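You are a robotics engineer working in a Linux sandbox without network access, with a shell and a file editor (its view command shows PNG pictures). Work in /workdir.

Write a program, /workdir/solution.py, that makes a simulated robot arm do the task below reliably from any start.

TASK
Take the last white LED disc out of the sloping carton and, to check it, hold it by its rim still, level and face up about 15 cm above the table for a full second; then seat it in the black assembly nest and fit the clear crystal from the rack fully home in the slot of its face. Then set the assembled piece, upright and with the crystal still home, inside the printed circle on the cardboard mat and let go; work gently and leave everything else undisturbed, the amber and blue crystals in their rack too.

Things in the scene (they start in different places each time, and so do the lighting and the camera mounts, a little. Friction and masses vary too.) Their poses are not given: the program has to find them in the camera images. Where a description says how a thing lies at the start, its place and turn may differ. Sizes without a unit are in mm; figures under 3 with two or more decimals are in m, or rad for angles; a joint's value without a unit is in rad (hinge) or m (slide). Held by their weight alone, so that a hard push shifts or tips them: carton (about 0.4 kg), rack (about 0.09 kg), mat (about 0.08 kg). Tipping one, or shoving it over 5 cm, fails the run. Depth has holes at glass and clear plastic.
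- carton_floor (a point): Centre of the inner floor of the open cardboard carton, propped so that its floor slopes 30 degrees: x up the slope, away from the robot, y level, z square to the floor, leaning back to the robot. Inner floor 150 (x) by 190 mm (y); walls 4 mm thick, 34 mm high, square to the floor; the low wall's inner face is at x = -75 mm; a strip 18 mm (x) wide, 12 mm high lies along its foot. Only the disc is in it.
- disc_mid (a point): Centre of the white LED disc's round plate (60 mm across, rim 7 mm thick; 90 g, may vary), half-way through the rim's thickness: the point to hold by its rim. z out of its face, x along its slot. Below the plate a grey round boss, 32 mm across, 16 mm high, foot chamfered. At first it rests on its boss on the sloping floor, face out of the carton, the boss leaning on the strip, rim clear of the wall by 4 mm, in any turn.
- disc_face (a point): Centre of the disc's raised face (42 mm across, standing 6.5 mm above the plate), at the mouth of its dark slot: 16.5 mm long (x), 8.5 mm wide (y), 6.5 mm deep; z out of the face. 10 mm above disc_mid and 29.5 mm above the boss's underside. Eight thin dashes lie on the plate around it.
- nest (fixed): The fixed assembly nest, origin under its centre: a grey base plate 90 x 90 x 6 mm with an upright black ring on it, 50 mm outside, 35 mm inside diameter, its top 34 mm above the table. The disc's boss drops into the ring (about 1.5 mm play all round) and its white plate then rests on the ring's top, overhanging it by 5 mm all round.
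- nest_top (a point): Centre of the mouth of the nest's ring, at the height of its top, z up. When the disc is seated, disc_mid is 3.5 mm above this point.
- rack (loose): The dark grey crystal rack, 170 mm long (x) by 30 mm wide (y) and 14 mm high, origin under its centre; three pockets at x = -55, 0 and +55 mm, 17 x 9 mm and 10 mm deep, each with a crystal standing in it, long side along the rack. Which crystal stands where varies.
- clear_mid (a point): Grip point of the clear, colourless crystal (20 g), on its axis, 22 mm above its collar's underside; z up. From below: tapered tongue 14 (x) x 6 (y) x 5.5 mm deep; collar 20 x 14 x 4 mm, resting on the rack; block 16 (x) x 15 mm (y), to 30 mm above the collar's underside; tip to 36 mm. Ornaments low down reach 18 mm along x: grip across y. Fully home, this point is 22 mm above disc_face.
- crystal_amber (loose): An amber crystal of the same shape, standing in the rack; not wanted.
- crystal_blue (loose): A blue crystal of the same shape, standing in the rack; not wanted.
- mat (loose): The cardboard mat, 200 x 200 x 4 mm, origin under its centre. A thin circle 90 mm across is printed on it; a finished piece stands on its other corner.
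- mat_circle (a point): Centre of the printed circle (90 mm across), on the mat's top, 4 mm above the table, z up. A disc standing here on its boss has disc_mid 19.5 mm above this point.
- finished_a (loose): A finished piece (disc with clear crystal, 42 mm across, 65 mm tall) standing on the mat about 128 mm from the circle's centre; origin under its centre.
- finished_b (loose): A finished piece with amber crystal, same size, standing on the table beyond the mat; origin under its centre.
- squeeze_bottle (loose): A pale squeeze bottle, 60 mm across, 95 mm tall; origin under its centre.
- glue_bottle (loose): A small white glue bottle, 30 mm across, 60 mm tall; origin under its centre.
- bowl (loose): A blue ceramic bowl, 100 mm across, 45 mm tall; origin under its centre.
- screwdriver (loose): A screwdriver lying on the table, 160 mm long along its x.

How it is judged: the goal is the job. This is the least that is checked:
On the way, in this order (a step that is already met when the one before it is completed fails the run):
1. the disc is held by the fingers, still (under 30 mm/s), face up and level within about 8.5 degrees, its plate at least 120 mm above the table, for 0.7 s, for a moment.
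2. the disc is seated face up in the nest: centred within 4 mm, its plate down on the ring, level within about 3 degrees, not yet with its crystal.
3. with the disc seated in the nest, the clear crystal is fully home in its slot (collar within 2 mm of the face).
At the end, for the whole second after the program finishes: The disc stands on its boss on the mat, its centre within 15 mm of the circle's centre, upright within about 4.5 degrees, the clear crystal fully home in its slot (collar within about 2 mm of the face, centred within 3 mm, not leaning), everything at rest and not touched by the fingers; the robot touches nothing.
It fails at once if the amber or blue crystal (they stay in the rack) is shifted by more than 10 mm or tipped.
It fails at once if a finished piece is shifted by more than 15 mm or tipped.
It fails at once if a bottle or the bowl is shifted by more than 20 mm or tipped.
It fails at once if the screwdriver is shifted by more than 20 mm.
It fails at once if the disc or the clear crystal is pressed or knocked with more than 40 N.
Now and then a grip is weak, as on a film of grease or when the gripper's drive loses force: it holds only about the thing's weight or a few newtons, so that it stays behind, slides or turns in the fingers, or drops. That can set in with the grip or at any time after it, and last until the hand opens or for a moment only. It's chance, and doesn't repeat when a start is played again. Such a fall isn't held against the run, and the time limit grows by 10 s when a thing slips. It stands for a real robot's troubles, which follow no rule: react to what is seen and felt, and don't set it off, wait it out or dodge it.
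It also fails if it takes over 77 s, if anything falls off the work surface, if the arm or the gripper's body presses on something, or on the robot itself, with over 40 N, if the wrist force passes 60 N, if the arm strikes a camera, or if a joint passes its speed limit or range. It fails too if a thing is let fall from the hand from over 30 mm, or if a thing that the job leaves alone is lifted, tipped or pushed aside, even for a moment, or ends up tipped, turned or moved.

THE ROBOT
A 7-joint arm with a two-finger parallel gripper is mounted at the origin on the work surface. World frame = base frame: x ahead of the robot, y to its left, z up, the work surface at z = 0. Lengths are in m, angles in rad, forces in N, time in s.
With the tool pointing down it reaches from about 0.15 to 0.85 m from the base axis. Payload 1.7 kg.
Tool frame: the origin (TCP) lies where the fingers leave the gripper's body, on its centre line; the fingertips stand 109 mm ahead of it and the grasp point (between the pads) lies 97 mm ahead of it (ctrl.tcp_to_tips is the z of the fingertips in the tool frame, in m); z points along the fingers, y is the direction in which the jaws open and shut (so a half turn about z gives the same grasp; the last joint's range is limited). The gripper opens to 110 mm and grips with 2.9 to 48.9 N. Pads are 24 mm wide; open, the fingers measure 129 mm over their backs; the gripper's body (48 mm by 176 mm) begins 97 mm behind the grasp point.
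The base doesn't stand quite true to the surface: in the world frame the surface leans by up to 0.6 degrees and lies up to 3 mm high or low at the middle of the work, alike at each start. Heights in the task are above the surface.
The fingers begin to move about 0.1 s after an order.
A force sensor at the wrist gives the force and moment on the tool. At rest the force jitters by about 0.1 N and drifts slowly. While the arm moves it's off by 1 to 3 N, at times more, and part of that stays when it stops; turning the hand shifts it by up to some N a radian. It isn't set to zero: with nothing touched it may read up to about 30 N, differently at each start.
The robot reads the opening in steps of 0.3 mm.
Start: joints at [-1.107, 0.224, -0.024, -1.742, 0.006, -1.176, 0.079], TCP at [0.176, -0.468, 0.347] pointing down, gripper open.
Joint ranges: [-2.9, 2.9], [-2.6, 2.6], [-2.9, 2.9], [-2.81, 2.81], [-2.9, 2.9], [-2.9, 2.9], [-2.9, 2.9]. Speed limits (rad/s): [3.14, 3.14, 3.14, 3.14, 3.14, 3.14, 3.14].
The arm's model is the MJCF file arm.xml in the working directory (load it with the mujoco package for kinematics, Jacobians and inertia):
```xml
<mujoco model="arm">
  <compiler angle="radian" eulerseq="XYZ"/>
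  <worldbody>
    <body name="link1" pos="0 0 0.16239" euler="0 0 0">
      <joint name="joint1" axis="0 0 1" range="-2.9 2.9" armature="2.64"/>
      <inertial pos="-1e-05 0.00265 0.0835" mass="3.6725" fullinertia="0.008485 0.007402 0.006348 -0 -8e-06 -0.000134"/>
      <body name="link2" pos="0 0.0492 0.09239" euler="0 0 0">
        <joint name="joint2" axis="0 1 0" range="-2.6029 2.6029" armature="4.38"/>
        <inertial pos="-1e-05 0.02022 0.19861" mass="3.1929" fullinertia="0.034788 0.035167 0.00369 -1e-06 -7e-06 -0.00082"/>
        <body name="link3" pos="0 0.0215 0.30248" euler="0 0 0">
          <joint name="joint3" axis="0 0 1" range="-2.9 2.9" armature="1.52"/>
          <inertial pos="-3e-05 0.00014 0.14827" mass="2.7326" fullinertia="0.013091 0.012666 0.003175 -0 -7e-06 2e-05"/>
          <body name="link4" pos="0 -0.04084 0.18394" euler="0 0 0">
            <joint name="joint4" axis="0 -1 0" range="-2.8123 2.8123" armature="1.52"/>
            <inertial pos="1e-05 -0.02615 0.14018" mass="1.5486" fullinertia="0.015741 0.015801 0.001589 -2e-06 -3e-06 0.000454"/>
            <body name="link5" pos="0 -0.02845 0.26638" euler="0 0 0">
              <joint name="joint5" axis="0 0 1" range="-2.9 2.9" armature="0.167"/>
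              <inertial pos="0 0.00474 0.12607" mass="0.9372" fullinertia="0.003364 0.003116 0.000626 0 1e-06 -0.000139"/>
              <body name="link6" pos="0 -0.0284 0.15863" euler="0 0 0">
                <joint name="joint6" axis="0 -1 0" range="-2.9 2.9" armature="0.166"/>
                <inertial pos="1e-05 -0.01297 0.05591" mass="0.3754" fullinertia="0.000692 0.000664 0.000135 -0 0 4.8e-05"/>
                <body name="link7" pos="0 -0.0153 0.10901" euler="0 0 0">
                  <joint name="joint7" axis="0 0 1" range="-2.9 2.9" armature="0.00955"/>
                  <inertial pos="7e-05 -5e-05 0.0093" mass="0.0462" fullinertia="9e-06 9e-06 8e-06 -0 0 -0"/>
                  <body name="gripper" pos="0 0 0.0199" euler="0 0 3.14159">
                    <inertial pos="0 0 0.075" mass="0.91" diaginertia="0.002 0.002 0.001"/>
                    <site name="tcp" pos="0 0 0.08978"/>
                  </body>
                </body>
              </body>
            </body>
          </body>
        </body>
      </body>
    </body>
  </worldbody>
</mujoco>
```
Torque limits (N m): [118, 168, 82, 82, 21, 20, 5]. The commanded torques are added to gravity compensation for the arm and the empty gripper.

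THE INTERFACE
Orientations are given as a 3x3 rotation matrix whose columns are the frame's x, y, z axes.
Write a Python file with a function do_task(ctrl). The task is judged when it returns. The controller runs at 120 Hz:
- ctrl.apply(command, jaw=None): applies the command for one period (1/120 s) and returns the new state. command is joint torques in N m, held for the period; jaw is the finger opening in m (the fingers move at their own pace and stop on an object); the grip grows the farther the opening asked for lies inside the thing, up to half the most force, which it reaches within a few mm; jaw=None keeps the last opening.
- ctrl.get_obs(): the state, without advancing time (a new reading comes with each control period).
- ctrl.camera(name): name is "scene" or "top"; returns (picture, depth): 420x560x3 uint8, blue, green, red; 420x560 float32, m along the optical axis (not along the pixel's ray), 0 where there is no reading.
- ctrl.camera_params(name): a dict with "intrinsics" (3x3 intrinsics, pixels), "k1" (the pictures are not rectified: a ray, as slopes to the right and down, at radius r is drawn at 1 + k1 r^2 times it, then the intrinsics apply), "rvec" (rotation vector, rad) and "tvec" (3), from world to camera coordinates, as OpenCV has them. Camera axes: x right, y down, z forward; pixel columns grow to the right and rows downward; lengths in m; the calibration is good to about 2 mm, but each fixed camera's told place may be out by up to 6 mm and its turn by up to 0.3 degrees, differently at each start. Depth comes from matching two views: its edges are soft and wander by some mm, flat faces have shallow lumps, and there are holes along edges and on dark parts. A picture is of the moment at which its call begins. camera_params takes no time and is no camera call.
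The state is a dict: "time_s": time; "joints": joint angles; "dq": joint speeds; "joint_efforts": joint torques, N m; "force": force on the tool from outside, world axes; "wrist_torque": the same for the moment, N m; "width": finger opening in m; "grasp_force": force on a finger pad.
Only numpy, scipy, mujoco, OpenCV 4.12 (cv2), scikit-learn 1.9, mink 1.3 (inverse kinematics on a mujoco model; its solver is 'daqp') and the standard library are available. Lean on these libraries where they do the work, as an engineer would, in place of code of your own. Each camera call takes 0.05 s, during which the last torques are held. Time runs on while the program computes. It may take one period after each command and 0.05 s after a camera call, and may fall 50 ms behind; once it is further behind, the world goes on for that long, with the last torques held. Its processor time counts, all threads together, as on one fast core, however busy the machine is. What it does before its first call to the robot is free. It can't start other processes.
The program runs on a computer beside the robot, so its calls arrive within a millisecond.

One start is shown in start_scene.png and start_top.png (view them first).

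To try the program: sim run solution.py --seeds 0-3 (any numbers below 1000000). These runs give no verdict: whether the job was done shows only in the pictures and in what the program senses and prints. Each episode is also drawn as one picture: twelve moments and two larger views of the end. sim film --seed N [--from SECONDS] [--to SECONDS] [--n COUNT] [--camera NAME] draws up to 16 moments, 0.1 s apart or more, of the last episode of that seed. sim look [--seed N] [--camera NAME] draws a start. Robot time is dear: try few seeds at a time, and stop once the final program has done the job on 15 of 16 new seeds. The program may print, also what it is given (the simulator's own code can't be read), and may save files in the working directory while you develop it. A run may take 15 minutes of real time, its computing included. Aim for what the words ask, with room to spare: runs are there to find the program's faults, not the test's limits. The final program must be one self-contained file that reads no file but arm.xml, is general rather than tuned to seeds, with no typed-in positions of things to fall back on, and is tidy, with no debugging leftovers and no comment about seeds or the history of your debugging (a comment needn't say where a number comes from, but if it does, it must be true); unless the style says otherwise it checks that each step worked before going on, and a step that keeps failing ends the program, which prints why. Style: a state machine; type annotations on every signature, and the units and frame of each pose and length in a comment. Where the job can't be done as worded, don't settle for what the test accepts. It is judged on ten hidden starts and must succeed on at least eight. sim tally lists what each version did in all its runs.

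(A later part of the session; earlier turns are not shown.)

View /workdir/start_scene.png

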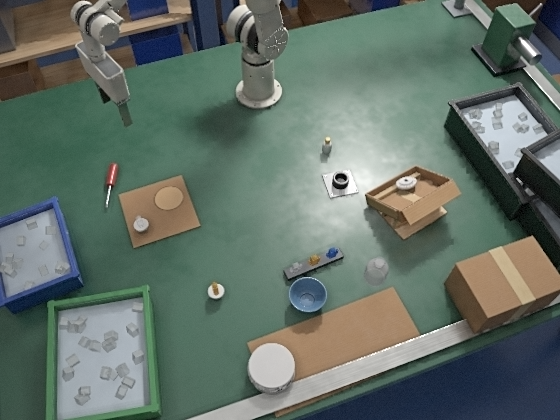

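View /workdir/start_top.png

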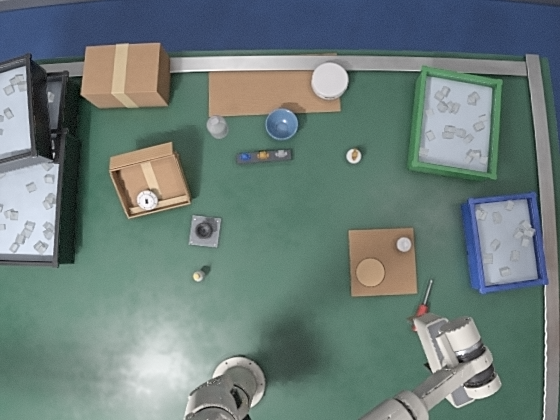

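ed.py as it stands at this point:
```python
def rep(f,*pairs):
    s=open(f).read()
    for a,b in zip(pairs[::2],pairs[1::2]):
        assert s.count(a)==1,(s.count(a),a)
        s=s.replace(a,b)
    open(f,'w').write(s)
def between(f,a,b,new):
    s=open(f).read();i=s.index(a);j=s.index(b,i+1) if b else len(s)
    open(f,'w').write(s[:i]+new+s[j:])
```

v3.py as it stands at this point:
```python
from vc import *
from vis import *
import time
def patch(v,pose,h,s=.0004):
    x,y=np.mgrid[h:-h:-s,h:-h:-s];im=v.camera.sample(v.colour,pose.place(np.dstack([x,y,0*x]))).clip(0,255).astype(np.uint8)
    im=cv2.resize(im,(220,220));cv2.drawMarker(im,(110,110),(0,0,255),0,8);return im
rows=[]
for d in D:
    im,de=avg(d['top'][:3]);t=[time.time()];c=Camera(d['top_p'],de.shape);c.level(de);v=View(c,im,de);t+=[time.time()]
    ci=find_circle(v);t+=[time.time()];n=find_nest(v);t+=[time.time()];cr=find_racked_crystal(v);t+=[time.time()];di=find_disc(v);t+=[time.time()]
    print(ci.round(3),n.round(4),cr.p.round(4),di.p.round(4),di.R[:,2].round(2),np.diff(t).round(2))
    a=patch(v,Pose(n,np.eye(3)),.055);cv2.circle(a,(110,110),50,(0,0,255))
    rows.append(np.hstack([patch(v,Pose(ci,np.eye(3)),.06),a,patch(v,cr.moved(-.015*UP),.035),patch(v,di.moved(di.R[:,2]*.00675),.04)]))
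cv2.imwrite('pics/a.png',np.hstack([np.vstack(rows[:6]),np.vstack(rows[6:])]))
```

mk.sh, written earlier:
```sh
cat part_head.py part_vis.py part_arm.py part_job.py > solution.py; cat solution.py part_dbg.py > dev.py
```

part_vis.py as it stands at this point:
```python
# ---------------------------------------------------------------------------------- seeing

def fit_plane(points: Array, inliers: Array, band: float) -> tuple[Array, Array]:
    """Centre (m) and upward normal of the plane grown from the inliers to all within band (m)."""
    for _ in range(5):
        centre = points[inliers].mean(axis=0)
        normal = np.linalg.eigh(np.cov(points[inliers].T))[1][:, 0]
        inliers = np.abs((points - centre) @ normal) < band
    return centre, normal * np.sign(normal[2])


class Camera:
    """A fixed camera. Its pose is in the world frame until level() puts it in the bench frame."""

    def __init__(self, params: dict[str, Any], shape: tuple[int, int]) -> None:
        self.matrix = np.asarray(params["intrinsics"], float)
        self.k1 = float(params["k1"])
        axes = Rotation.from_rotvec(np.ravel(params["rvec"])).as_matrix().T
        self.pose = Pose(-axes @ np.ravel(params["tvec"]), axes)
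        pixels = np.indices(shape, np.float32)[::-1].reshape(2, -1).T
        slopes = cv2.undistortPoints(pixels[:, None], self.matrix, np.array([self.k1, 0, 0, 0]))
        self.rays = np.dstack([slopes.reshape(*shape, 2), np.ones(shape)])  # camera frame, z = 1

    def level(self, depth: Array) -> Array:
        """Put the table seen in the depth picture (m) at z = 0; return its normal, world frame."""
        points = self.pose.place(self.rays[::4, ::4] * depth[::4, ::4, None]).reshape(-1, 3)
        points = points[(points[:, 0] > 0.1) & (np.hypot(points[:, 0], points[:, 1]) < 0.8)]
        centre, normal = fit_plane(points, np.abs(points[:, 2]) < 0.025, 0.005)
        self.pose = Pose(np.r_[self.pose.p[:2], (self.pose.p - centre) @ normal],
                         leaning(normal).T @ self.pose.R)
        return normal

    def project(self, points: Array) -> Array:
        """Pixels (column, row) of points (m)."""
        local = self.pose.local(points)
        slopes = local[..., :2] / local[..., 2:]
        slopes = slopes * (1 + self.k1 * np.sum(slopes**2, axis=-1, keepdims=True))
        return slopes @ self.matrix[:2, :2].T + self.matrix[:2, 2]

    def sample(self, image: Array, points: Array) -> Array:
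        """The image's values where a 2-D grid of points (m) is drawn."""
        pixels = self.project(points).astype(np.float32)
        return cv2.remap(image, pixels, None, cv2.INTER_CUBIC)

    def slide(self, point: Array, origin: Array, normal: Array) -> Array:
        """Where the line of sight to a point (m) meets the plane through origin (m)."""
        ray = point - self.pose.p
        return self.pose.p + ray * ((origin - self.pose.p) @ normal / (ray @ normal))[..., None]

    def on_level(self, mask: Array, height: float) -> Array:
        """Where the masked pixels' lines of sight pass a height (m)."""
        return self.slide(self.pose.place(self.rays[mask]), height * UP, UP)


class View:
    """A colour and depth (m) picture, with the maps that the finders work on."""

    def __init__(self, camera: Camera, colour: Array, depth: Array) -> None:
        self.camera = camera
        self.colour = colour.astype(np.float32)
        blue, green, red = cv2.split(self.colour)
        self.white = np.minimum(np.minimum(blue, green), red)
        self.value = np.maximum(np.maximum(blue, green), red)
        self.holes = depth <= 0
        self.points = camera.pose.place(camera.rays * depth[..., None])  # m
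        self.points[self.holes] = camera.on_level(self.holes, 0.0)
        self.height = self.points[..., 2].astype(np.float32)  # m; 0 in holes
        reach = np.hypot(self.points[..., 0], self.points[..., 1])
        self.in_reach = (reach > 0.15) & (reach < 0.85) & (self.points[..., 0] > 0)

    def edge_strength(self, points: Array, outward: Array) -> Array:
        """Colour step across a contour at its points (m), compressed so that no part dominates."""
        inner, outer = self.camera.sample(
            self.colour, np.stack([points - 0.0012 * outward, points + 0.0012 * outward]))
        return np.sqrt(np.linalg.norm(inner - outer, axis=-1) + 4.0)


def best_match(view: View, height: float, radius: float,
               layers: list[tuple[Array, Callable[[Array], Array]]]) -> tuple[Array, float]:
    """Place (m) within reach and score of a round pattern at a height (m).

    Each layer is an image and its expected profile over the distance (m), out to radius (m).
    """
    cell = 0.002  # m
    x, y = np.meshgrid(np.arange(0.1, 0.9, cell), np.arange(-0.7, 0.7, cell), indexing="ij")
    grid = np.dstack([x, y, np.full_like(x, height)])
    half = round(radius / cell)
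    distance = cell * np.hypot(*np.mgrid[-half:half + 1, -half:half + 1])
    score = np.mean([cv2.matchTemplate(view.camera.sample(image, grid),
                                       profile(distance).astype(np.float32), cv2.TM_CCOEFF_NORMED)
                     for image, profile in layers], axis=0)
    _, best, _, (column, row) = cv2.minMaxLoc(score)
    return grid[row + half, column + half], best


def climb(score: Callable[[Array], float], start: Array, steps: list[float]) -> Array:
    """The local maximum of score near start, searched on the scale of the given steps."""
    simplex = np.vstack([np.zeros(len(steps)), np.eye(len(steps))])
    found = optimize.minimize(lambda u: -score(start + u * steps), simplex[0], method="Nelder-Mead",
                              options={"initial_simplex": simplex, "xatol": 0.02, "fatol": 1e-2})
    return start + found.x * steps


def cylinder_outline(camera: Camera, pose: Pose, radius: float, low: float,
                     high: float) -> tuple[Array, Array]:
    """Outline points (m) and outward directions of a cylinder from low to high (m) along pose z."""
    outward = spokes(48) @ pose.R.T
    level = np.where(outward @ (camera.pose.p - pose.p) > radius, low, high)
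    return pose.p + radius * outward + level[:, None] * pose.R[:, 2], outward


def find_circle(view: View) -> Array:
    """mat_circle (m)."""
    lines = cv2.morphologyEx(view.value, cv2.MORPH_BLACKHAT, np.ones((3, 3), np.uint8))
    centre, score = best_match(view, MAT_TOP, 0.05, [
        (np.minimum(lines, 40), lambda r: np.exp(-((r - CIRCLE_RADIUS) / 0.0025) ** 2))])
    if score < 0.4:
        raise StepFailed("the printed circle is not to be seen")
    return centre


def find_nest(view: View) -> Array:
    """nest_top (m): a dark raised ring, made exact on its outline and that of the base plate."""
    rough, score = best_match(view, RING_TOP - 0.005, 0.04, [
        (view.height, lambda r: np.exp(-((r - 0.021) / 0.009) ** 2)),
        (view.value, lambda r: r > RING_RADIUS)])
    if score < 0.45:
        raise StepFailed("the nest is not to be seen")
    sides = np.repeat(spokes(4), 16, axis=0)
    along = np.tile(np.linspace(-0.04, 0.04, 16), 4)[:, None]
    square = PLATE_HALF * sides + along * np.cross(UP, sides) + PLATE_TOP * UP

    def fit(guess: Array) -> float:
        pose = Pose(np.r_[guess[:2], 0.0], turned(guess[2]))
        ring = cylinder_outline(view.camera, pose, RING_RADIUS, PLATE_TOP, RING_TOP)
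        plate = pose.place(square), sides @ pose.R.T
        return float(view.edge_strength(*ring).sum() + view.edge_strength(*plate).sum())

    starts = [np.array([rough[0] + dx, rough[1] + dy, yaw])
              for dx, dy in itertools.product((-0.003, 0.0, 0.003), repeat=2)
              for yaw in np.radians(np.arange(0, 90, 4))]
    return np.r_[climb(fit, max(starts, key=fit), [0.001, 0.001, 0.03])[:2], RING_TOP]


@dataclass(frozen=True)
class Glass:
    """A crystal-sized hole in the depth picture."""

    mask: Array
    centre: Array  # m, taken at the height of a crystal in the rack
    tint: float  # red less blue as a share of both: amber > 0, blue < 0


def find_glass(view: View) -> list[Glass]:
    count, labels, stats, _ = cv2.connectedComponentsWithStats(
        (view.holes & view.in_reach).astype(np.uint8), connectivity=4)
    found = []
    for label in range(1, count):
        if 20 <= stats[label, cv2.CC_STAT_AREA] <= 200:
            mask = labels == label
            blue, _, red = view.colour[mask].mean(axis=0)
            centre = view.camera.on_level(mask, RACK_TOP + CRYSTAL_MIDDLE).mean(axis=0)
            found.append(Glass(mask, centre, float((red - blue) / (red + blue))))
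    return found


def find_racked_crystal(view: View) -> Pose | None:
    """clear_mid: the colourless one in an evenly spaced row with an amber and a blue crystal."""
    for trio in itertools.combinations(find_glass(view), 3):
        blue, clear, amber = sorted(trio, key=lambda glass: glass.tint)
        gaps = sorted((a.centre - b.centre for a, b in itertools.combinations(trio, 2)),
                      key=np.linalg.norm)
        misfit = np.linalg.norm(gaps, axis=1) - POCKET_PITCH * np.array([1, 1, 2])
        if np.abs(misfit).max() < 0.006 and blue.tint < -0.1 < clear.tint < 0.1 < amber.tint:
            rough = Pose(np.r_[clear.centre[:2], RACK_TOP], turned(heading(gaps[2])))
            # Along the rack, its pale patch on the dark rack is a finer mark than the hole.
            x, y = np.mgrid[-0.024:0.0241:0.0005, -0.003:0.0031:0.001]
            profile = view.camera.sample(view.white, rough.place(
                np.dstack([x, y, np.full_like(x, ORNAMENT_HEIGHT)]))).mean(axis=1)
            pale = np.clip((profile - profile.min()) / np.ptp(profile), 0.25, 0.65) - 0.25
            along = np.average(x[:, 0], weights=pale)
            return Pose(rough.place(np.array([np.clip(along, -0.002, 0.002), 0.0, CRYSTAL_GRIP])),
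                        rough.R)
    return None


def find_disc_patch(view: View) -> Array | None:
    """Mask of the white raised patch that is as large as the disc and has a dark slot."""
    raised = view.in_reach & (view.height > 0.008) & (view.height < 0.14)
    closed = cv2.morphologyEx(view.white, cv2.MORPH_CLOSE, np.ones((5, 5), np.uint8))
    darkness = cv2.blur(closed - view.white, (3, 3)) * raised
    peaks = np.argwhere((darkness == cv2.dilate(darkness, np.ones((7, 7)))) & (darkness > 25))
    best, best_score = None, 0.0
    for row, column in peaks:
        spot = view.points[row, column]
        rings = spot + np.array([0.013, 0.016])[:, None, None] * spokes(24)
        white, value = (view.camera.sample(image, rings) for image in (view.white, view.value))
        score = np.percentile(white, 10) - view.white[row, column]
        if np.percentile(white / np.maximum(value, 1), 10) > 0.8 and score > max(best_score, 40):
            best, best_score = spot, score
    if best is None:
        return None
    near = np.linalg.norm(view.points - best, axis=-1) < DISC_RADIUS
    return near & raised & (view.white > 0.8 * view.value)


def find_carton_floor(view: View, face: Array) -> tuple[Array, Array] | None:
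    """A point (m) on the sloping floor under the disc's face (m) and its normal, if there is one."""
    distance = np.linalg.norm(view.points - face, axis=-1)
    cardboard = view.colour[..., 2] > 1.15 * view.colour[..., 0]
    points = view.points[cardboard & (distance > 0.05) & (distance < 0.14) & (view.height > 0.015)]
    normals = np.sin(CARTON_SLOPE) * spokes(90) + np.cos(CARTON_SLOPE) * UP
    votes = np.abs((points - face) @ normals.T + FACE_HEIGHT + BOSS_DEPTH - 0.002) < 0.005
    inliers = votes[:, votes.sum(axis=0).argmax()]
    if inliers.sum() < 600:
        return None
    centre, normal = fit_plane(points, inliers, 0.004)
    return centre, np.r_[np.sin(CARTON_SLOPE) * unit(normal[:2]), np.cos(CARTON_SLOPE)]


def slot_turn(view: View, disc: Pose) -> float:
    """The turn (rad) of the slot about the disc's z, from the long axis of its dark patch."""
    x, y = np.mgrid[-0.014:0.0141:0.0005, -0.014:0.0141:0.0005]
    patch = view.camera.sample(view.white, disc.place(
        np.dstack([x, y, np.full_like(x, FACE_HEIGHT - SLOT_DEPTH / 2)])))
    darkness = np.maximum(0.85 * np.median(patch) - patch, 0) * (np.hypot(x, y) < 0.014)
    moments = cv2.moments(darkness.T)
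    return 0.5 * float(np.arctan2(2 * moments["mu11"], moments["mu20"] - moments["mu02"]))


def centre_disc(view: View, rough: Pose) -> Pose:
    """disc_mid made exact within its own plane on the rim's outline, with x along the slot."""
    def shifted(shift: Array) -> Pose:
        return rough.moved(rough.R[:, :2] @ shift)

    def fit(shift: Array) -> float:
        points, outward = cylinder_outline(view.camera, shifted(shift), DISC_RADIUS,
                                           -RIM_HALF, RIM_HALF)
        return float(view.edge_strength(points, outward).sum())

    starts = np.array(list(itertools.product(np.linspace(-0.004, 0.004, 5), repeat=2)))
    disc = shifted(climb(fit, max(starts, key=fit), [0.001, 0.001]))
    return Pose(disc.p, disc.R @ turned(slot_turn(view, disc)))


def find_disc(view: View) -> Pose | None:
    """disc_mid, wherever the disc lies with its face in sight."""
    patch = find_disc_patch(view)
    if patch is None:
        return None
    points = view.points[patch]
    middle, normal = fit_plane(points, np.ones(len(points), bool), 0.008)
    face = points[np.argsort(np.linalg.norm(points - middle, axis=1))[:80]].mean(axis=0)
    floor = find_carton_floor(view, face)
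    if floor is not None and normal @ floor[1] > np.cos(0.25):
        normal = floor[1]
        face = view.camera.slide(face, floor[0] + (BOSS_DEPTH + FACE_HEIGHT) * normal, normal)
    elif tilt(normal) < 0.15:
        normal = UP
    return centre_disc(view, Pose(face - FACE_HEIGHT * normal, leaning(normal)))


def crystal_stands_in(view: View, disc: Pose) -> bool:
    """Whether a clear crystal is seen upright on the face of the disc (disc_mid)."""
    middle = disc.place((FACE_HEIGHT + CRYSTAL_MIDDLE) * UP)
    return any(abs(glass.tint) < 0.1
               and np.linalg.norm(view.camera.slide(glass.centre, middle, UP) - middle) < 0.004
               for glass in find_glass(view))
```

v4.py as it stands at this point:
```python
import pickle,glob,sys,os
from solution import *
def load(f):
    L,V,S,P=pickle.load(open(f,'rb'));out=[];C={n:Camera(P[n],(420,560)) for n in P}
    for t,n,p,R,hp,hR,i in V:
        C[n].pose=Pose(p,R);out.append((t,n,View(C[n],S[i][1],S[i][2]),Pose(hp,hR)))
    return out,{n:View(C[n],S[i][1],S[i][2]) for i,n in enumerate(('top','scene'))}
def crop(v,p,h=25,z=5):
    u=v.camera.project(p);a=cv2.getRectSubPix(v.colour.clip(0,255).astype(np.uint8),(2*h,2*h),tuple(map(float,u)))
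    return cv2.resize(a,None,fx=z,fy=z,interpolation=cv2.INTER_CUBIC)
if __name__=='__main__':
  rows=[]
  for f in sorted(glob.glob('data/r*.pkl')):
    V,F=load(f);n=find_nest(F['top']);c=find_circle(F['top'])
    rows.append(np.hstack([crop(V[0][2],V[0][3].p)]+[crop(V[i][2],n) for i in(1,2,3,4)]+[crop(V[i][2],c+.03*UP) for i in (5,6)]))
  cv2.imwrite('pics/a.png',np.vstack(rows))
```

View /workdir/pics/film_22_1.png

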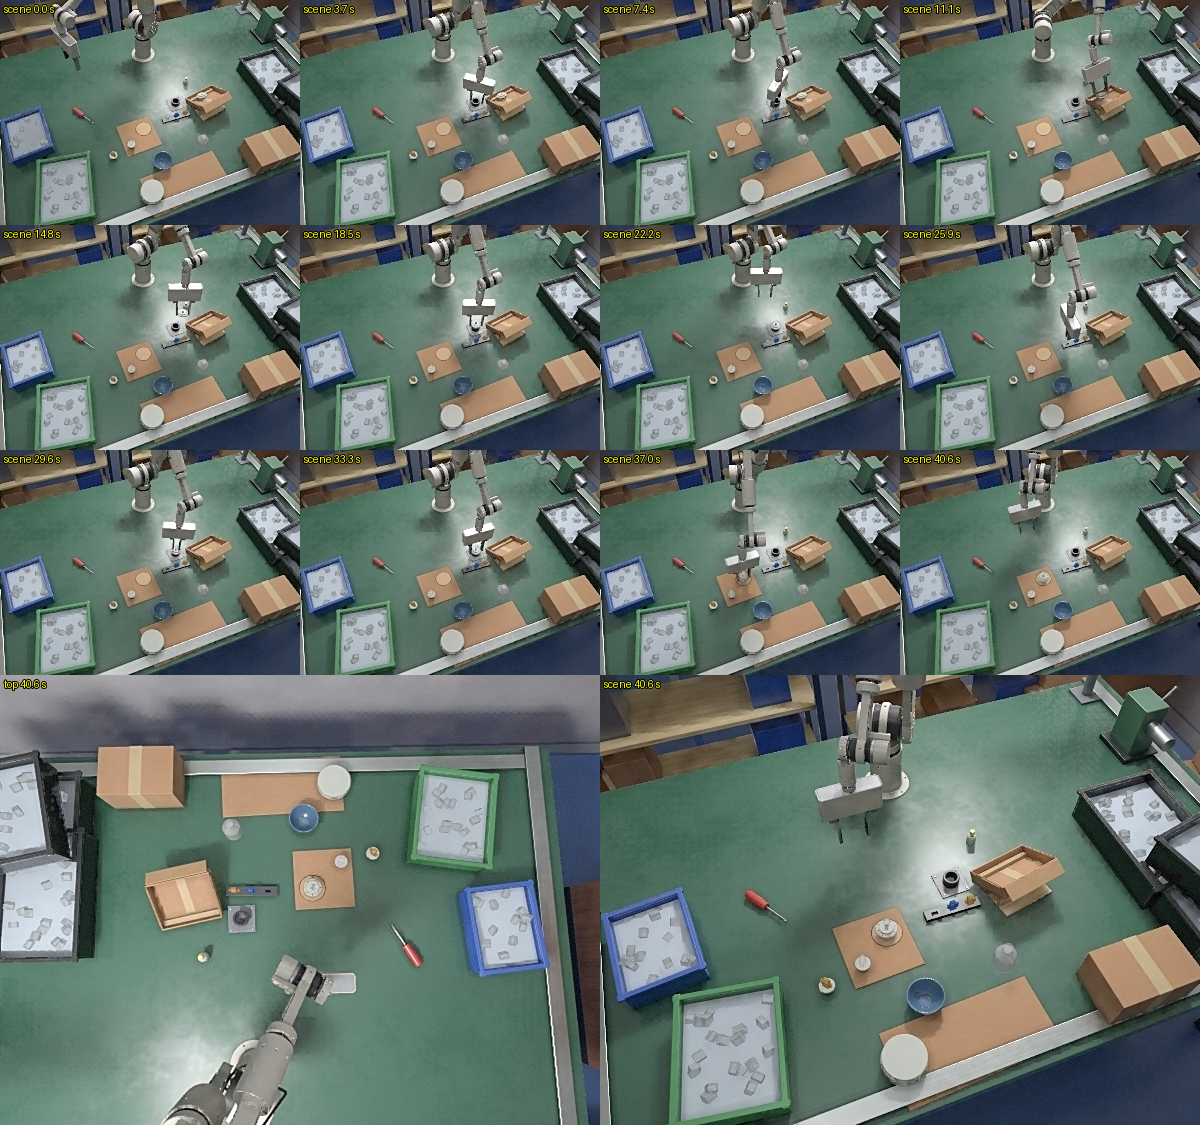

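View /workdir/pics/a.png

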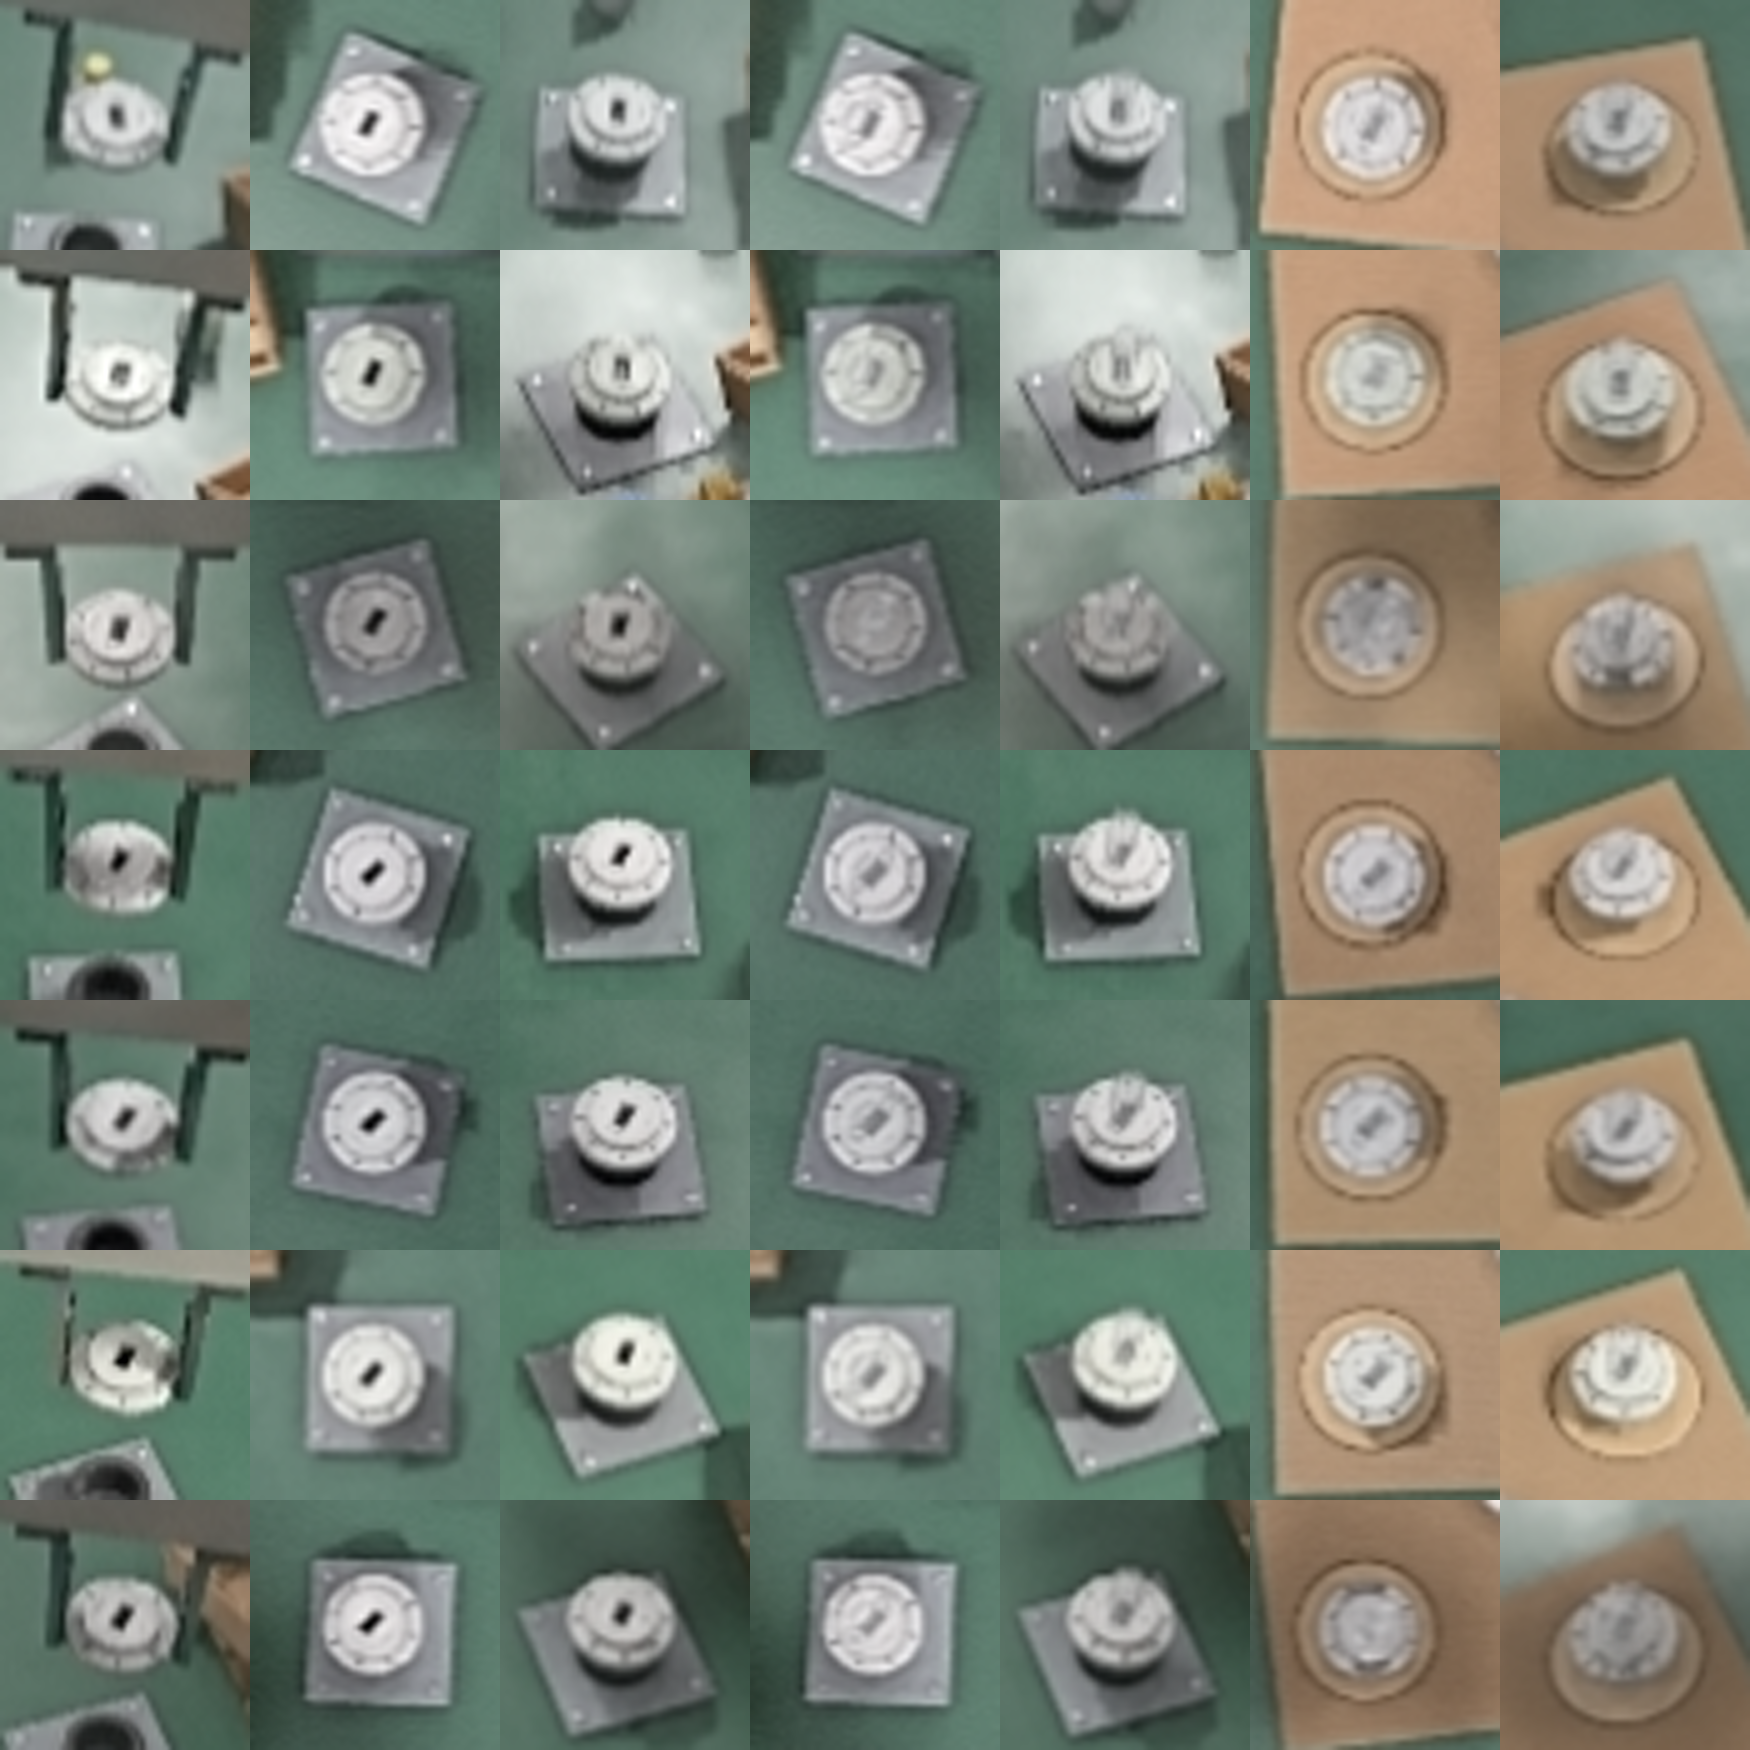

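```bash
cd /workdir; python - <<'E'
from ed import *
f='part_vis.py'
between(f,'def find_disc_patch','def find_carton_floor','''def is_white_around(view: View, spot: Array, radius: float) -> bool:
    """Whether nearly all of a circle of a radius (m) about a spot (m) is colourless and raised."""
    ring = spot + radius * spokes(24)[None]
    white, value, height = (view.camera.sample(image, ring)
                            for image in (view.white, view.value, view.height))
    return bool(np.mean((white > 0.8 * value) & (height > 0.008)) > 0.8)


def find_slot_spot(view: View) -> Array | None:
    """Rough disc_face (m) of the empty disc: the darkest spot with white all round it."""
    closed = cv2.morphologyEx(view.white, cv2.MORPH_CLOSE, np.ones((5, 5), np.uint8))
    darkness = cv2.blur(1 - view.white / np.maximum(closed, 1), (3, 3))
    darkness *= view.in_reach & (view.height > 0.008) & (view.height < 0.14) & (closed > 80)
    peaks = (darkness == cv2.dilate(darkness, np.ones((7, 7)))) & (darkness > 0.3)
    spots = view.points[peaks][np.argsort(-darkness[peaks])]
    return next((spot for spot in spots
                 if is_white_around(view, spot, 0.014) and is_white_around(view, spot, 0.02)), None)


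def find_crystal_spot(view: View) -> Array | None:
    """Rough disc_face (m) under a clear crystal: white reaches wider than on a finished piece."""
    for glass in find_glass(view):
        border = ndimage.binary_dilation(glass.mask, iterations=2) & ~view.holes
        height = np.median(view.height[border])
        middle = view.camera.slide(glass.centre, (height + CRYSTAL_MIDDLE) * UP, UP)
        spot = np.r_[middle[:2], height]
        if glass.clear and height < 0.08 and is_white_around(view, spot - 0.004 * UP, 0.026):
            return spot
    return None


''')
between(f,'def slot_turn',None,'''def centre_on_slot(view: View, rough: Pose) -> Pose:
    """disc_mid made exact within its own plane on the slot's dark patch, with x along the slot."""
    x, y = np.mgrid[-0.014:0.0141:0.0005, -0.014:0.0141:0.0005]
    mouth = np.dstack([x, y, np.full_like(x, FACE_HEIGHT)])
    plane, disc = mouth.reshape(-1, 3)[:, :2], rough
    for _ in range(2):
        patch = view.camera.sample(view.white, disc.place(mouth))
        darkness = np.clip(0.8 - patch / np.median(patch), 0, 0.6) * (np.hypot(x, y) < 0.014)
        weights = darkness.ravel() + 1e-9
        shift = np.average(plane, axis=0, weights=weights)
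        long_axis = np.linalg.eigh(np.cov(plane.T, aweights=weights))[1][:, 1]
        disc = Pose(disc.place(np.r_[shift, 0.0]), disc.R @ turned(heading(long_axis)))
    return disc


def centre_on_rim(view: View, rough: Pose) -> Pose:
    """disc_mid made exact within its own plane on the rim's outline."""
    def shifted(shift: Array) -> Pose:
        return rough.moved(rough.R[:, :2] @ shift)

    def fit(shift: Array) -> float:
        rim = cylinder_outline(view.camera, shifted(shift), DISC_RADIUS, -RIM_HALF, RIM_HALF)
        return float(view.edge_strength(*rim).sum())

    starts = np.array(list(itertools.product(np.linspace(-0.008, 0.008, 9), repeat=2)))
    return shifted(climb(fit, max(starts, key=fit), [0.001, 0.001]))


def face_plane(view: View, spot: Array) -> tuple[Array, Array]:
    """Centre (m) and normal of the depth readings on the disc about a spot (m) on its face."""
    points = view.points[~view.holes & (np.linalg.norm(view.points - spot, axis=-1) < 0.026)]
    if len(points) < 60:
        raise StepFailed("too little of the disc is to be seen")
    return fit_plane(points, np.ones(len(points), bool), 0.008)


def find_disc(view: View) -> Pose | None:
    """disc_mid, wherever it lies with its face in sight; x is along the slot if that is empty."""
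    slot = find_slot_spot(view)
    face = find_crystal_spot(view) if slot is None else slot
    if face is None:
        return None
    _, normal = face_plane(view, face)
    floor = find_carton_floor(view, face)
    if floor is not None and normal @ floor[1] > np.cos(0.25):
        normal = floor[1]
        face = view.camera.slide(face, floor[0] + (BOSS_DEPTH + FACE_HEIGHT) * normal, normal)
    elif tilt(normal) < 0.2:
        normal = UP
    rough = Pose(face - FACE_HEIGHT * normal, leaning(normal))
    return centre_on_rim(view, rough) if slot is None else centre_on_slot(view, rough)


def find_crystal_on(view: View, disc: Pose) -> Array | None:
    """How far (m, disc frame) a clear crystal on the disc (disc_mid) stands from its axis."""
    middle = disc.moved((FACE_HEIGHT + CRYSTAL_MIDDLE) * disc.R[:, 2])
    for glass in find_glass(view):
        offset = middle.local(view.camera.slide(glass.centre, middle.p, disc.R[:, 2]))
        if glass.clear and np.linalg.norm(offset) < FACE_RADIUS:
            return offset
    return None


def held_disc_pitch(view: View, hand: Pose) -> float:
    """How far (rad) the held disc is turned from level about the jaws' axis."""
    axis = hand.R[:, 1]
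    _, normal = face_plane(view, hand.p + FACE_HEIGHT * UP)
    by_depth = np.arctan2(np.cross(UP, normal) @ axis, normal[2])

    def fit(guess: Array) -> float:
        disc = Pose(hand.p + view.camera.pose.R[:, :2] @ guess[:2],
                    Rotation.from_rotvec(guess[2] * axis).as_matrix())
        rim = cylinder_outline(view.camera, disc, DISC_RADIUS, -RIM_HALF, RIM_HALF)
        return float(view.edge_strength(*rim).sum())

    near = np.linalg.norm(view.points - hand.p - FACE_HEIGHT * UP, axis=-1) < 0.02
    slot = view.points[near][cv2.blur(view.white, (3, 3))[near].argmin()]
    shift = (slot - FACE_HEIGHT * normal - hand.p) @ view.camera.pose.R[:, :2]
    steps = itertools.product((-0.002, 0, 0.002), (-0.002, 0, 0.002), (-0.15, 0, 0.15))
    starts = np.r_[shift, by_depth] + np.array(list(steps))
    return float(climb(fit, max(starts, key=fit), [0.001, 0.001, 0.05])[2])


''')
rep(f,'''blue < 0

''','''blue < 0

    @property
    def clear(self) -> bool:
        return abs(self.tint) < 0.1

''')
E
sh mk.sh; cat > v5.py <<'E'
from v4 import *
import time
np.set_printoptions(precision=1,suppress=True,linewidth=200)
for f in sorted(glob.glob('data/r*.pkl')):
    V,F=load(f);n=find_nest(F['top']);c=find_circle(F['top']);d=find_disc(F['top'])
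    v,h=V[0][2:];t=time.time();p=held_disc_pitch(v,h);t=time.time()-t
    print(f,'pitch %.1f depth %.1f t %.3f'%(np.degrees(p),np.degrees(np.cross(UP,face_plane(v,h.p+.01*UP)[1])@h.R[:,1]),t),'carton rim-slot',(centre_on_rim(F['top'],d).p-d.p)*1e3,'tints',[round(g.tint,2) for g in find_glass(F['top'])], 'maxh',F['top'].height[np.linalg.norm(F['top'].points-d.p,axis=-1)<.2].max())
    for i,r in((1,n),(3,n),(5,c)):
        v=V[i][2];d=find_disc(v)
        if d is None: print('  none');continue
        o=find_crystal_on(v,d)
        print('   ',(d.p-r*[1,1,0])*1e3,'rim',(centre_on_rim(v,d).p-d.p)*1e3,'yaw %.0f tilt %.1f'%(np.degrees(heading(d.R[:,0])),np.degrees(tilt(face_plane(v,d.p+.01*UP)[1]))),find_slot_spot(v) is None,None if o is None else o*1e3)
E
python v5.py
```

```text
data/r4629.pkl pitch 7.0 depth 6.5 t 0.022 carton rim-slot [-1.5  1.2 -0.9] tints [0.16, 0.21, -0.33, -0.02, 0.06, -0.03, 0.01, -0.04, -0.04, -0.05, -0.04, -0.02, -0.02, -0.02, -0.03, 0.01, -0.03] maxh 0.12104207
    [ 0.1  0.5 36.7] rim [0.2 0.  0. ] yaw -27 tilt 7.7 False None
    [-100.   467.2   59. ] rim [ 3.2 -4.   0. ] yaw -89 tilt 11.0 False None
    [-1.   0.1 21.4] rim [0. 0. 0.] yaw 0 tilt 2.4 True [ 1.3 -0.2  0. ]
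data/r4637.pkl pitch 5.4 depth 7.6 t 0.022 carton rim-slot [-1.6  0.7 -0.8] tints [0.19, 0.02, 0.12, 0.21, -0.3, -0.02, -0.03, -0.04, -0.04, -0.03, -0.02, -0.03, 0.0, 0.02, -0.01, -0.04] maxh 0.1229015
    [ 0.2 -0.3 35.6] rim [0.2 0.7 0. ] yaw -25 tilt 3.7 False None
    [ 0.6  0.7 33.8] rim [0. 0. 0.] yaw 0 tilt 4.8 True [-0.2  0.8  0. ]
    [ 0.6 -0.8 22.1] rim [0. 0. 0.] yaw 0 tilt 6.4 True [0.8 0.4 0. ]
data/r4844.pkl pitch -1.6 depth 13.3 t 0.023 carton rim-slot [-0.6  1.1 -0.4] tints [0.18, 0.21, -0.29, -0.02, -0.04, 0.01, -0.04, -0.04, -0.03, -0.03, -0.02, -0.04, -0.01, -0.03] maxh 0.121756606
    [ 1.6 -0.2 32.2] rim [-0.2 -0.3  0. ] yaw -31 tilt 3.0 False None
    [-69.1 657.  101.2] rim [-3.2 -6.5  3.6] yaw -3 tilt 30.2 False None
    [-41.9 847.9  92.6] rim [-0.7 -4.4  2.8] yaw -1 tilt 28.8 False None
data/r4872.pkl pitch 1.6 depth 1.8 t 0.022 carton rim-slot [-0.6  1.  -0.5] tints [0.18, -0.02, -0.34, 0.22, -0.04, 0.0, -0.04, -0.04, -0.04, -0.02, -0.05, -0.0, -0.03, -0.0, -0.02] maxh 0.12256403
    [ 0.7  0.9 29.6] rim [0.3 0.  0. ] yaw -45 tilt 3.8 False None
    [ 0.6  0.6 33.8] rim [-0.  0.  0.] yaw 0 tilt 4.6 True [-0.2 -0.1  0. ]
    [-0.3 -1.  18.1] rim [0. 0. 0.] yaw -1 tilt 15.5 True [ 4.5  4.5 -0. ]
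data/r5124.pkl pitch 5.9 depth 6.3 t 0.023 carton rim-slot [-1.2  1.3 -0.8] tints [-0.34, -0.03, 0.22, 0.16, -0.04, 0.0, -0.05, -0.05, -0.05, -0.03, -0.05, -0.03, -0.04, -0.08, -0.04, 0.0, -0.02, 0.01, -0.08] maxh 0.12145124
    [ 1.   0.5 34.4] rim [ 0.3 -0.1  0. ] yaw -46 tilt 7.8 False None
    [ 1.   0.3 35.8] rim [ 0. -0.  0.] yaw 0 tilt 2.6 True [ 0.7 -0.2  0. ]
    [-0.6  1.5 20.4] rim [-0.  -0.1  0. ] yaw 0 tilt 4.3 True [ 0.1 -0.3  0. ]
data/r5132.pkl pitch 4.1 depth -6.9 t 0.022 carton rim-slot [-0.1  0.7 -0. ] tints [0.21, -0.02, -0.32, 0.17, 0.02, -0.04, -0.04, -0.04, -0.02, -0.0, -0.06, -0.02, -0.01, -0.0] maxh 0.121045865
    [-0.8  0.9 36.8] rim [0.3 0.1 0. ] yaw -38 tilt 6.5 False None
    [-0.5  1.1 36.2] rim [-0.  0.  0.] yaw 0 tilt 5.9 True [-0.5  0.8  0. ]
    [ 0.4 -0.2 21.5] rim [0. 0. 0.] yaw 0 tilt 5.8 True [-0.   0.6  0. ]
data/r5581.pkl pitch -3.6 depth 3.2 t 0.022 carton rim-slot [-1.4  0.9 -0.8] tints [0.2, -0.01, 0.22, -0.31, 0.01, -0.03, -0.04, -0.03, -0.05, -0.06, -0.05, -0.06, -0.05, -0.07, -0.01, -0.03, -0.04, -0.03] maxh 0.12027212
    [-0.1  0.9 33.6] rim [ 0.5 -0.1  0. ] yaw -43 tilt 3.3 False None
    [ 0.6  1.  32.6] rim [-0. -0.  0.] yaw 0 tilt 3.9 True [0.4 0.2 0. ]
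    [ 64.7 868.6  94.4] rim [-3.7 -5.7  3.2] yaw 19 tilt 27.9 False None
```

```bash
cd /workdir; python - <<'E'
from ed import *
f='part_vis.py'
between(f,'def is_white_around','def find_carton_floor','''def slot_spots(view: View) -> list[Array]:
    """Where (m) disc_face may be if its slot is empty: raised dark spots, the darkest first."""
    closed = cv2.morphologyEx(view.white, cv2.MORPH_CLOSE, np.ones((5, 5), np.uint8))
    darkness = cv2.blur(1 - view.white / np.maximum(closed, 1), (3, 3))
    colourless = cv2.blur(view.white, (9, 9)) > 0.8 * cv2.blur(view.value, (9, 9))
    darkness *= view.in_reach & colourless & (view.height > 0.008) & (view.height < 0.12)
    peaks = (darkness == cv2.dilate(darkness, np.ones((7, 7)))) & (darkness > 0.3) & (closed > 80)
    return list(view.points[peaks][np.argsort(-darkness[peaks])])


def crystal_spots(view: View) -> list[Array]:
    """Where (m) disc_face may be if the clear crystal stands on it."""
    spots = []
    for glass in find_glass(view):
        border = cv2.dilate(glass.mask.astype(np.uint8), np.ones((3, 3))) > 0
        height = np.median(view.height[border & ~view.holes])
        if glass.clear and 0.012 < height < 0.08:
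            middle = view.camera.slide(glass.centre, (height + CRYSTAL_MIDDLE) * UP, UP)
            spots.append(np.r_[middle[:2], height])
    return spots


def is_disc(view: View, disc: Pose) -> bool:
    """Whether a white plate at this disc_mid reaches to just inside the rim and no farther."""
    rings = disc.place(np.array([0.025, 0.039])[:, None, None] * spokes(32) + RIM_HALF * UP)
    white, value, height = (view.camera.sample(image, rings)
                            for image in (view.white, view.value, view.height))
    inside, outside = np.mean(
        (white > 0.78 * value) & (np.abs(height - rings[..., 2]) < [[0.016], [0.010]]), axis=1)
    return bool(inside > 0.7 and outside < 0.35)


''')
between(f,'def find_disc(','def find_crystal_on','''def find_disc(view: View) -> Pose:
    """disc_mid, wherever it lies with its face in sight; x is along the slot if that is empty."""
    for spots, centre in ((slot_spots, centre_on_slot), (crystal_spots, centre_on_rim)):
        for spot in spots(view):
            normal = face_normal(view, spot)
            if normal is None or tilt(normal) > 1.0:
                continue
            floor = find_carton_floor(view, spot) if tilt(normal) > 0.2 else None
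            if floor is not None and normal @ floor[1] > np.cos(0.35):
                normal, level = floor[1], floor[0] + (BOSS_DEPTH + FACE_HEIGHT) * floor[1]
            else:
                normal = UP if tilt(normal) < 0.3 else normal
                level = spot + DEPTH_ROUNDING * normal
            face = view.camera.slide(spot, level, normal)
            disc = centre(view, Pose(face - FACE_HEIGHT * normal, leaning(normal)))
            if is_disc(view, disc):
                return disc
    raise StepFailed("the disc is not to be seen with its face up")


''')
between(f,'def face_plane','def find_disc(','''def face_normal(view: View, spot: Array) -> Array | None:
    """Rough normal of the surface within a disc's reach of a spot (m), if it has depth readings."""
    points = view.points_near(spot, 0.026)
    if len(points) < 60:
        return None
    return fit_plane(points, np.ones(len(points), bool), 0.008)[1]


''')
between(f,'def held_disc_pitch',None,'''def held_disc_pitch(view: View, hand: Pose) -> float:
    """How far (rad) the disc in the hand is turned from level about the jaws' axis."""
    axis, face = hand.R[:, 1], hand.p + FACE_HEIGHT * UP
    near = np.linalg.norm(view.points - face, axis=-1) < 0.02
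    if near.sum() < 30:
        raise StepFailed("the disc is not to be seen between the fingers")
    spot = view.points[near][cv2.blur(view.white, (3, 3))[near].argmin()]
    slot = centre_on_slot(view, Pose(spot - FACE_HEIGHT * UP, np.eye(3))).p + FACE_HEIGHT * UP

    def fit(pitch: float) -> float:
        axes = Rotation.from_rotvec(pitch * axis).as_matrix()
        disc = Pose(slot - FACE_HEIGHT * axes[:, 2], axes)
        points, outward = cylinder_outline(view.camera, disc, DISC_RADIUS, -RIM_HALF, RIM_HALF)
        clear_of_fingers = np.abs(outward @ axis) < 0.8
        return float(view.edge_strength(points, outward)[clear_of_fingers].mean())

    return float(max(np.radians(np.arange(-35, 36)), key=fit))


''')
rep(f,'''    def edge_strength''','''    def points_near(self, centre: Array, radius: float) -> Array:
        """The depth readings (m) within a radius (m) of a centre (m)."""
        close = np.abs(self.points[..., 0] - centre[0]) < radius
        points = self.points[close & ~self.holes]
        return points[np.linalg.norm(points - centre, axis=1) < radius]

    def edge_strength''','blue.tint < -0.1 < clear.tint < 0.1 < amber.tint','clear.clear and not (blue.clear or amber.clear)')
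rep(f,'def fit_plane','DEPTH_ROUNDING = 0.003  # m by which the soft depth picture shows the disc\'s face too low\n\n\ndef fit_plane')
rep('part_head.py','ndimage, ','')
E
sh mk.sh; cat > v5.py <<'E'
from v4 import *
import time
np.set_printoptions(precision=1,suppress=True,linewidth=200)
for f in sorted(glob.glob('data/r*.pkl')):
    V,F=load(f);n=find_nest(F['top']);c=find_circle(F['top']);d=find_disc(F['top'])
    v,h=V[0][2:];t=time.time();p=held_disc_pitch(v,h);t=time.time()-t
    print(f,'pitch %.1f innest %.1f t %.3f'%(np.degrees(p),np.degrees(held_disc_pitch(V[2][2],Pose(n+.0055*UP,h.R))),t),'carton rim-slot',(centre_on_rim(F['top'],d).p-d.p)*1e3)
    for i,r in((1,n),(3,n),(5,c)):
        v=V[i][2];t=time.time();d=find_disc(v);t=time.time()-t
        o=find_crystal_on(v,d)
        print('   ',(d.p-r*[1,1,0])*1e3,'rim',(centre_on_rim(v,d).p-d.p)*1e3,'t %.2f tilt %.1f'%(t,np.degrees(tilt(face_normal(v,d.p+.01*UP)))),None if o is None else o*1e3)
E
python v5.py; cat part_head.py part_vis.py > vis.py; python v3.py
```

```text
data/r4629.pkl pitch -3.0 innest -4.0 t 0.053 carton rim-slot [-1.5  1.2 -0.9]
    [-0.1 -0.2 39.7] rim [0.3 0.2 0. ] t 0.01 tilt 6.9 None
    [ 0.5  0.8 36.1] rim [-0.  -0.1  0. ] t 0.08 tilt 6.0 [ 0.7 -0.8  0. ]
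    [-1.1  0.4 24.4] rim [0. 0. 0.] t 0.09 tilt 1.7 [ 1.2 -0.3  0. ]
data/r4637.pkl pitch 6.0 innest 2.0 t 0.015 carton rim-slot [-1.6  0.7 -0.8]
    [-0.  -0.8 38.6] rim [0.2 0.7 0. ] t 0.01 tilt 2.3 None
    [ 0.2  0.1 37.4] rim [0. 0. 0.] t 0.07 tilt 4.0 [-0.2  0.8  0. ]
    [-77.7 241.8  15.9] rim [ -3.5 -10.3   0.8] t 0.03 tilt 23.2 None
data/r4844.pkl pitch -2.0 innest -18.0 t 0.014 carton rim-slot [-0.6  1.1 -0.4]
    [ 1.5 -0.3 35.2] rim [-0.3 -0.3  0. ] t 0.01 tilt 2.1 None
    [106.6  20.2   2.9] rim [-4.4  1.5  0. ] t 0.01 tilt 11.8 None
    [-41.9 844.3  98.5] rim [-0.7 -4.5  2.8] t 0.02 tilt 25.0 None
data/r4872.pkl pitch -5.0 innest -4.0 t 0.015 carton rim-slot [-0.6  1.  -0.5]
    [ 0.4  0.7 32.6] rim [0.3 0.1 0. ] t 0.01 tilt 4.5 None
    [ 0.4  0.4 37.3] rim [0. 0. 0.] t 0.06 tilt 4.2 [-0.2 -0.1  0. ]
    [-0.3 -0.5 21.8] rim [0. 0. 0.] t 0.08 tilt 13.5 [-0.4 -0.5  0. ]
data/r5124.pkl pitch -2.0 innest -4.0 t 0.014 carton rim-slot [-1.2  1.3 -0.8]
    [ 0.7  0.3 37.4] rim [ 0.4 -0.2  0. ] t 0.01 tilt 7.4 None
    [ 0.5  0.1 39.4] rim [-0. -0.  0.] t 0.07 tilt 0.5 [ 0.8 -0.2  0. ]
    [-0.8  1.6 23.8] rim [0. 0. 0.] t 0.06 tilt 4.5 [ 0.2 -0.1  0. ]
data/r5132.pkl pitch -2.0 innest -3.0 t 0.024 carton rim-slot [-0.1  0.7 -0. ]
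    [-1.1  0.6 39.8] rim [0.3 0.1 0. ] t 0.01 tilt 5.4 None
    [-0.8  0.7 39.6] rim [0. 0. 0.] t 0.09 tilt 5.8 [-0.5  0.9  0. ]
    [180.6 102.9   4.1] rim [ 7.4 -5.5  3.1] t 0.01 tilt 5.6 None
data/r5581.pkl pitch -4.0 innest -3.0 t 0.014 carton rim-slot [-1.4  0.9 -0.8]
    [-0.6  0.5 36.6] rim [ 0.6 -0.2  0. ] t 0.01 tilt 3.5 None
    [ 0.1  0.5 36. ] rim [0. 0. 0.] t 0.08 tilt 4.8 [0.4 0.1 0. ]
    [ 50.3 347.7  18.6] rim [ 5.1  0.6 -3.1] t 0.02 tilt 11.3 None
[ 0.442 -0.244  0.004] [0.4629 0.1096 0.034 ] [ 0.6495 -0.1765  0.036 ] [0.4853 0.3274 0.0463] [-0.5   0.02  0.87] [0.05 0.04 0.09 0.01 0.02]
[ 0.564 -0.204  0.004] [0.4644 0.035  0.034 ] [ 0.5571 -0.0547  0.036 ] [0.4894 0.1933 0.0459] [-0.49 -0.1   0.87] [0.03 0.03 0.08 0.01 0.01]
[ 0.522 -0.352  0.004] [0.5585 0.0013 0.034 ] [ 0.6691 -0.0594  0.036 ] [0.4712 0.1813 0.0449] [-0.5   0.01  0.87] [0.03 0.02 0.08 0.01 0.02]
[ 0.424 -0.24   0.004] [ 0.4873 -0.0459  0.034 ] [ 0.6731 -0.1345  0.036 ] [0.6218 0.1347 0.0452] [-0.47  0.17  0.87] [0.03 0.02 0.07 0.01 0.02]
[ 0.522 -0.224  0.004] [ 0.5138 -0.0314  0.034 ] [ 0.7002 -0.1198  0.036 ] [0.6097 0.1266 0.0442] [-0.5  -0.07  0.87] [0.03 0.02 0.08 0.01 0.02]
[ 0.43  -0.278  0.004] [ 0.5122 -0.0692  0.034 ] [ 0.7022 -0.1009  0.036 ] [0.6046 0.2691 0.0453] [-0.5   0.05  0.87] [0.03 0.03 0.08 0.01 0.02]
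[ 0.398 -0.194  0.004] [0.4069 0.0686 0.034 ] [0.5172 0.0321 0.036 ] [0.4877 0.2522 0.0468] [-0.49  0.1   0.87] [0.04 0.02 0.07 0.01 0.02]
[ 0.456 -0.322  0.004] [ 0.4839 -0.1363  0.034 ] [ 0.5921 -0.1164  0.036 ] [0.5655 0.1618 0.0451] [-0.5   0.06  0.87] [0.03 0.02 0.07 0.01 0.02]
[ 0.462 -0.362  0.004] [ 0.4076 -0.1131  0.034 ] [ 0.6492 -0.0831  0.036 ] [0.4948 0.1962 0.0461] [-0.49 -0.11  0.87] [0.03 0.02 0.07 0.01 0.02]
[ 0.458 -0.286  0.004] [ 0.4169 -0.1384  0.034 ] [ 0.6428 -0.1157  0.036 ] [0.5251 0.298  0.0459] [-0.5  -0.04  0.87] [0.03 0.02 0.07 0.01 0.02]
[ 0.412 -0.328  0.004] [ 0.4252 -0.0655  0.034 ] [0.5181 0.0168 0.036 ] [0.4155 0.2609 0.0454] [-0.5  -0.02  0.87] [0.03 0.02 0.08 0.01 0.02]
[ 0.462 -0.386  0.004] [0.5112 0.0039 0.034 ] [ 0.6417 -0.132   0.036 ] [0.6462 0.1426 0.0457] [-0.49  0.1   0.87] [0.03 0.02 0.07 0.01 0.02]
```

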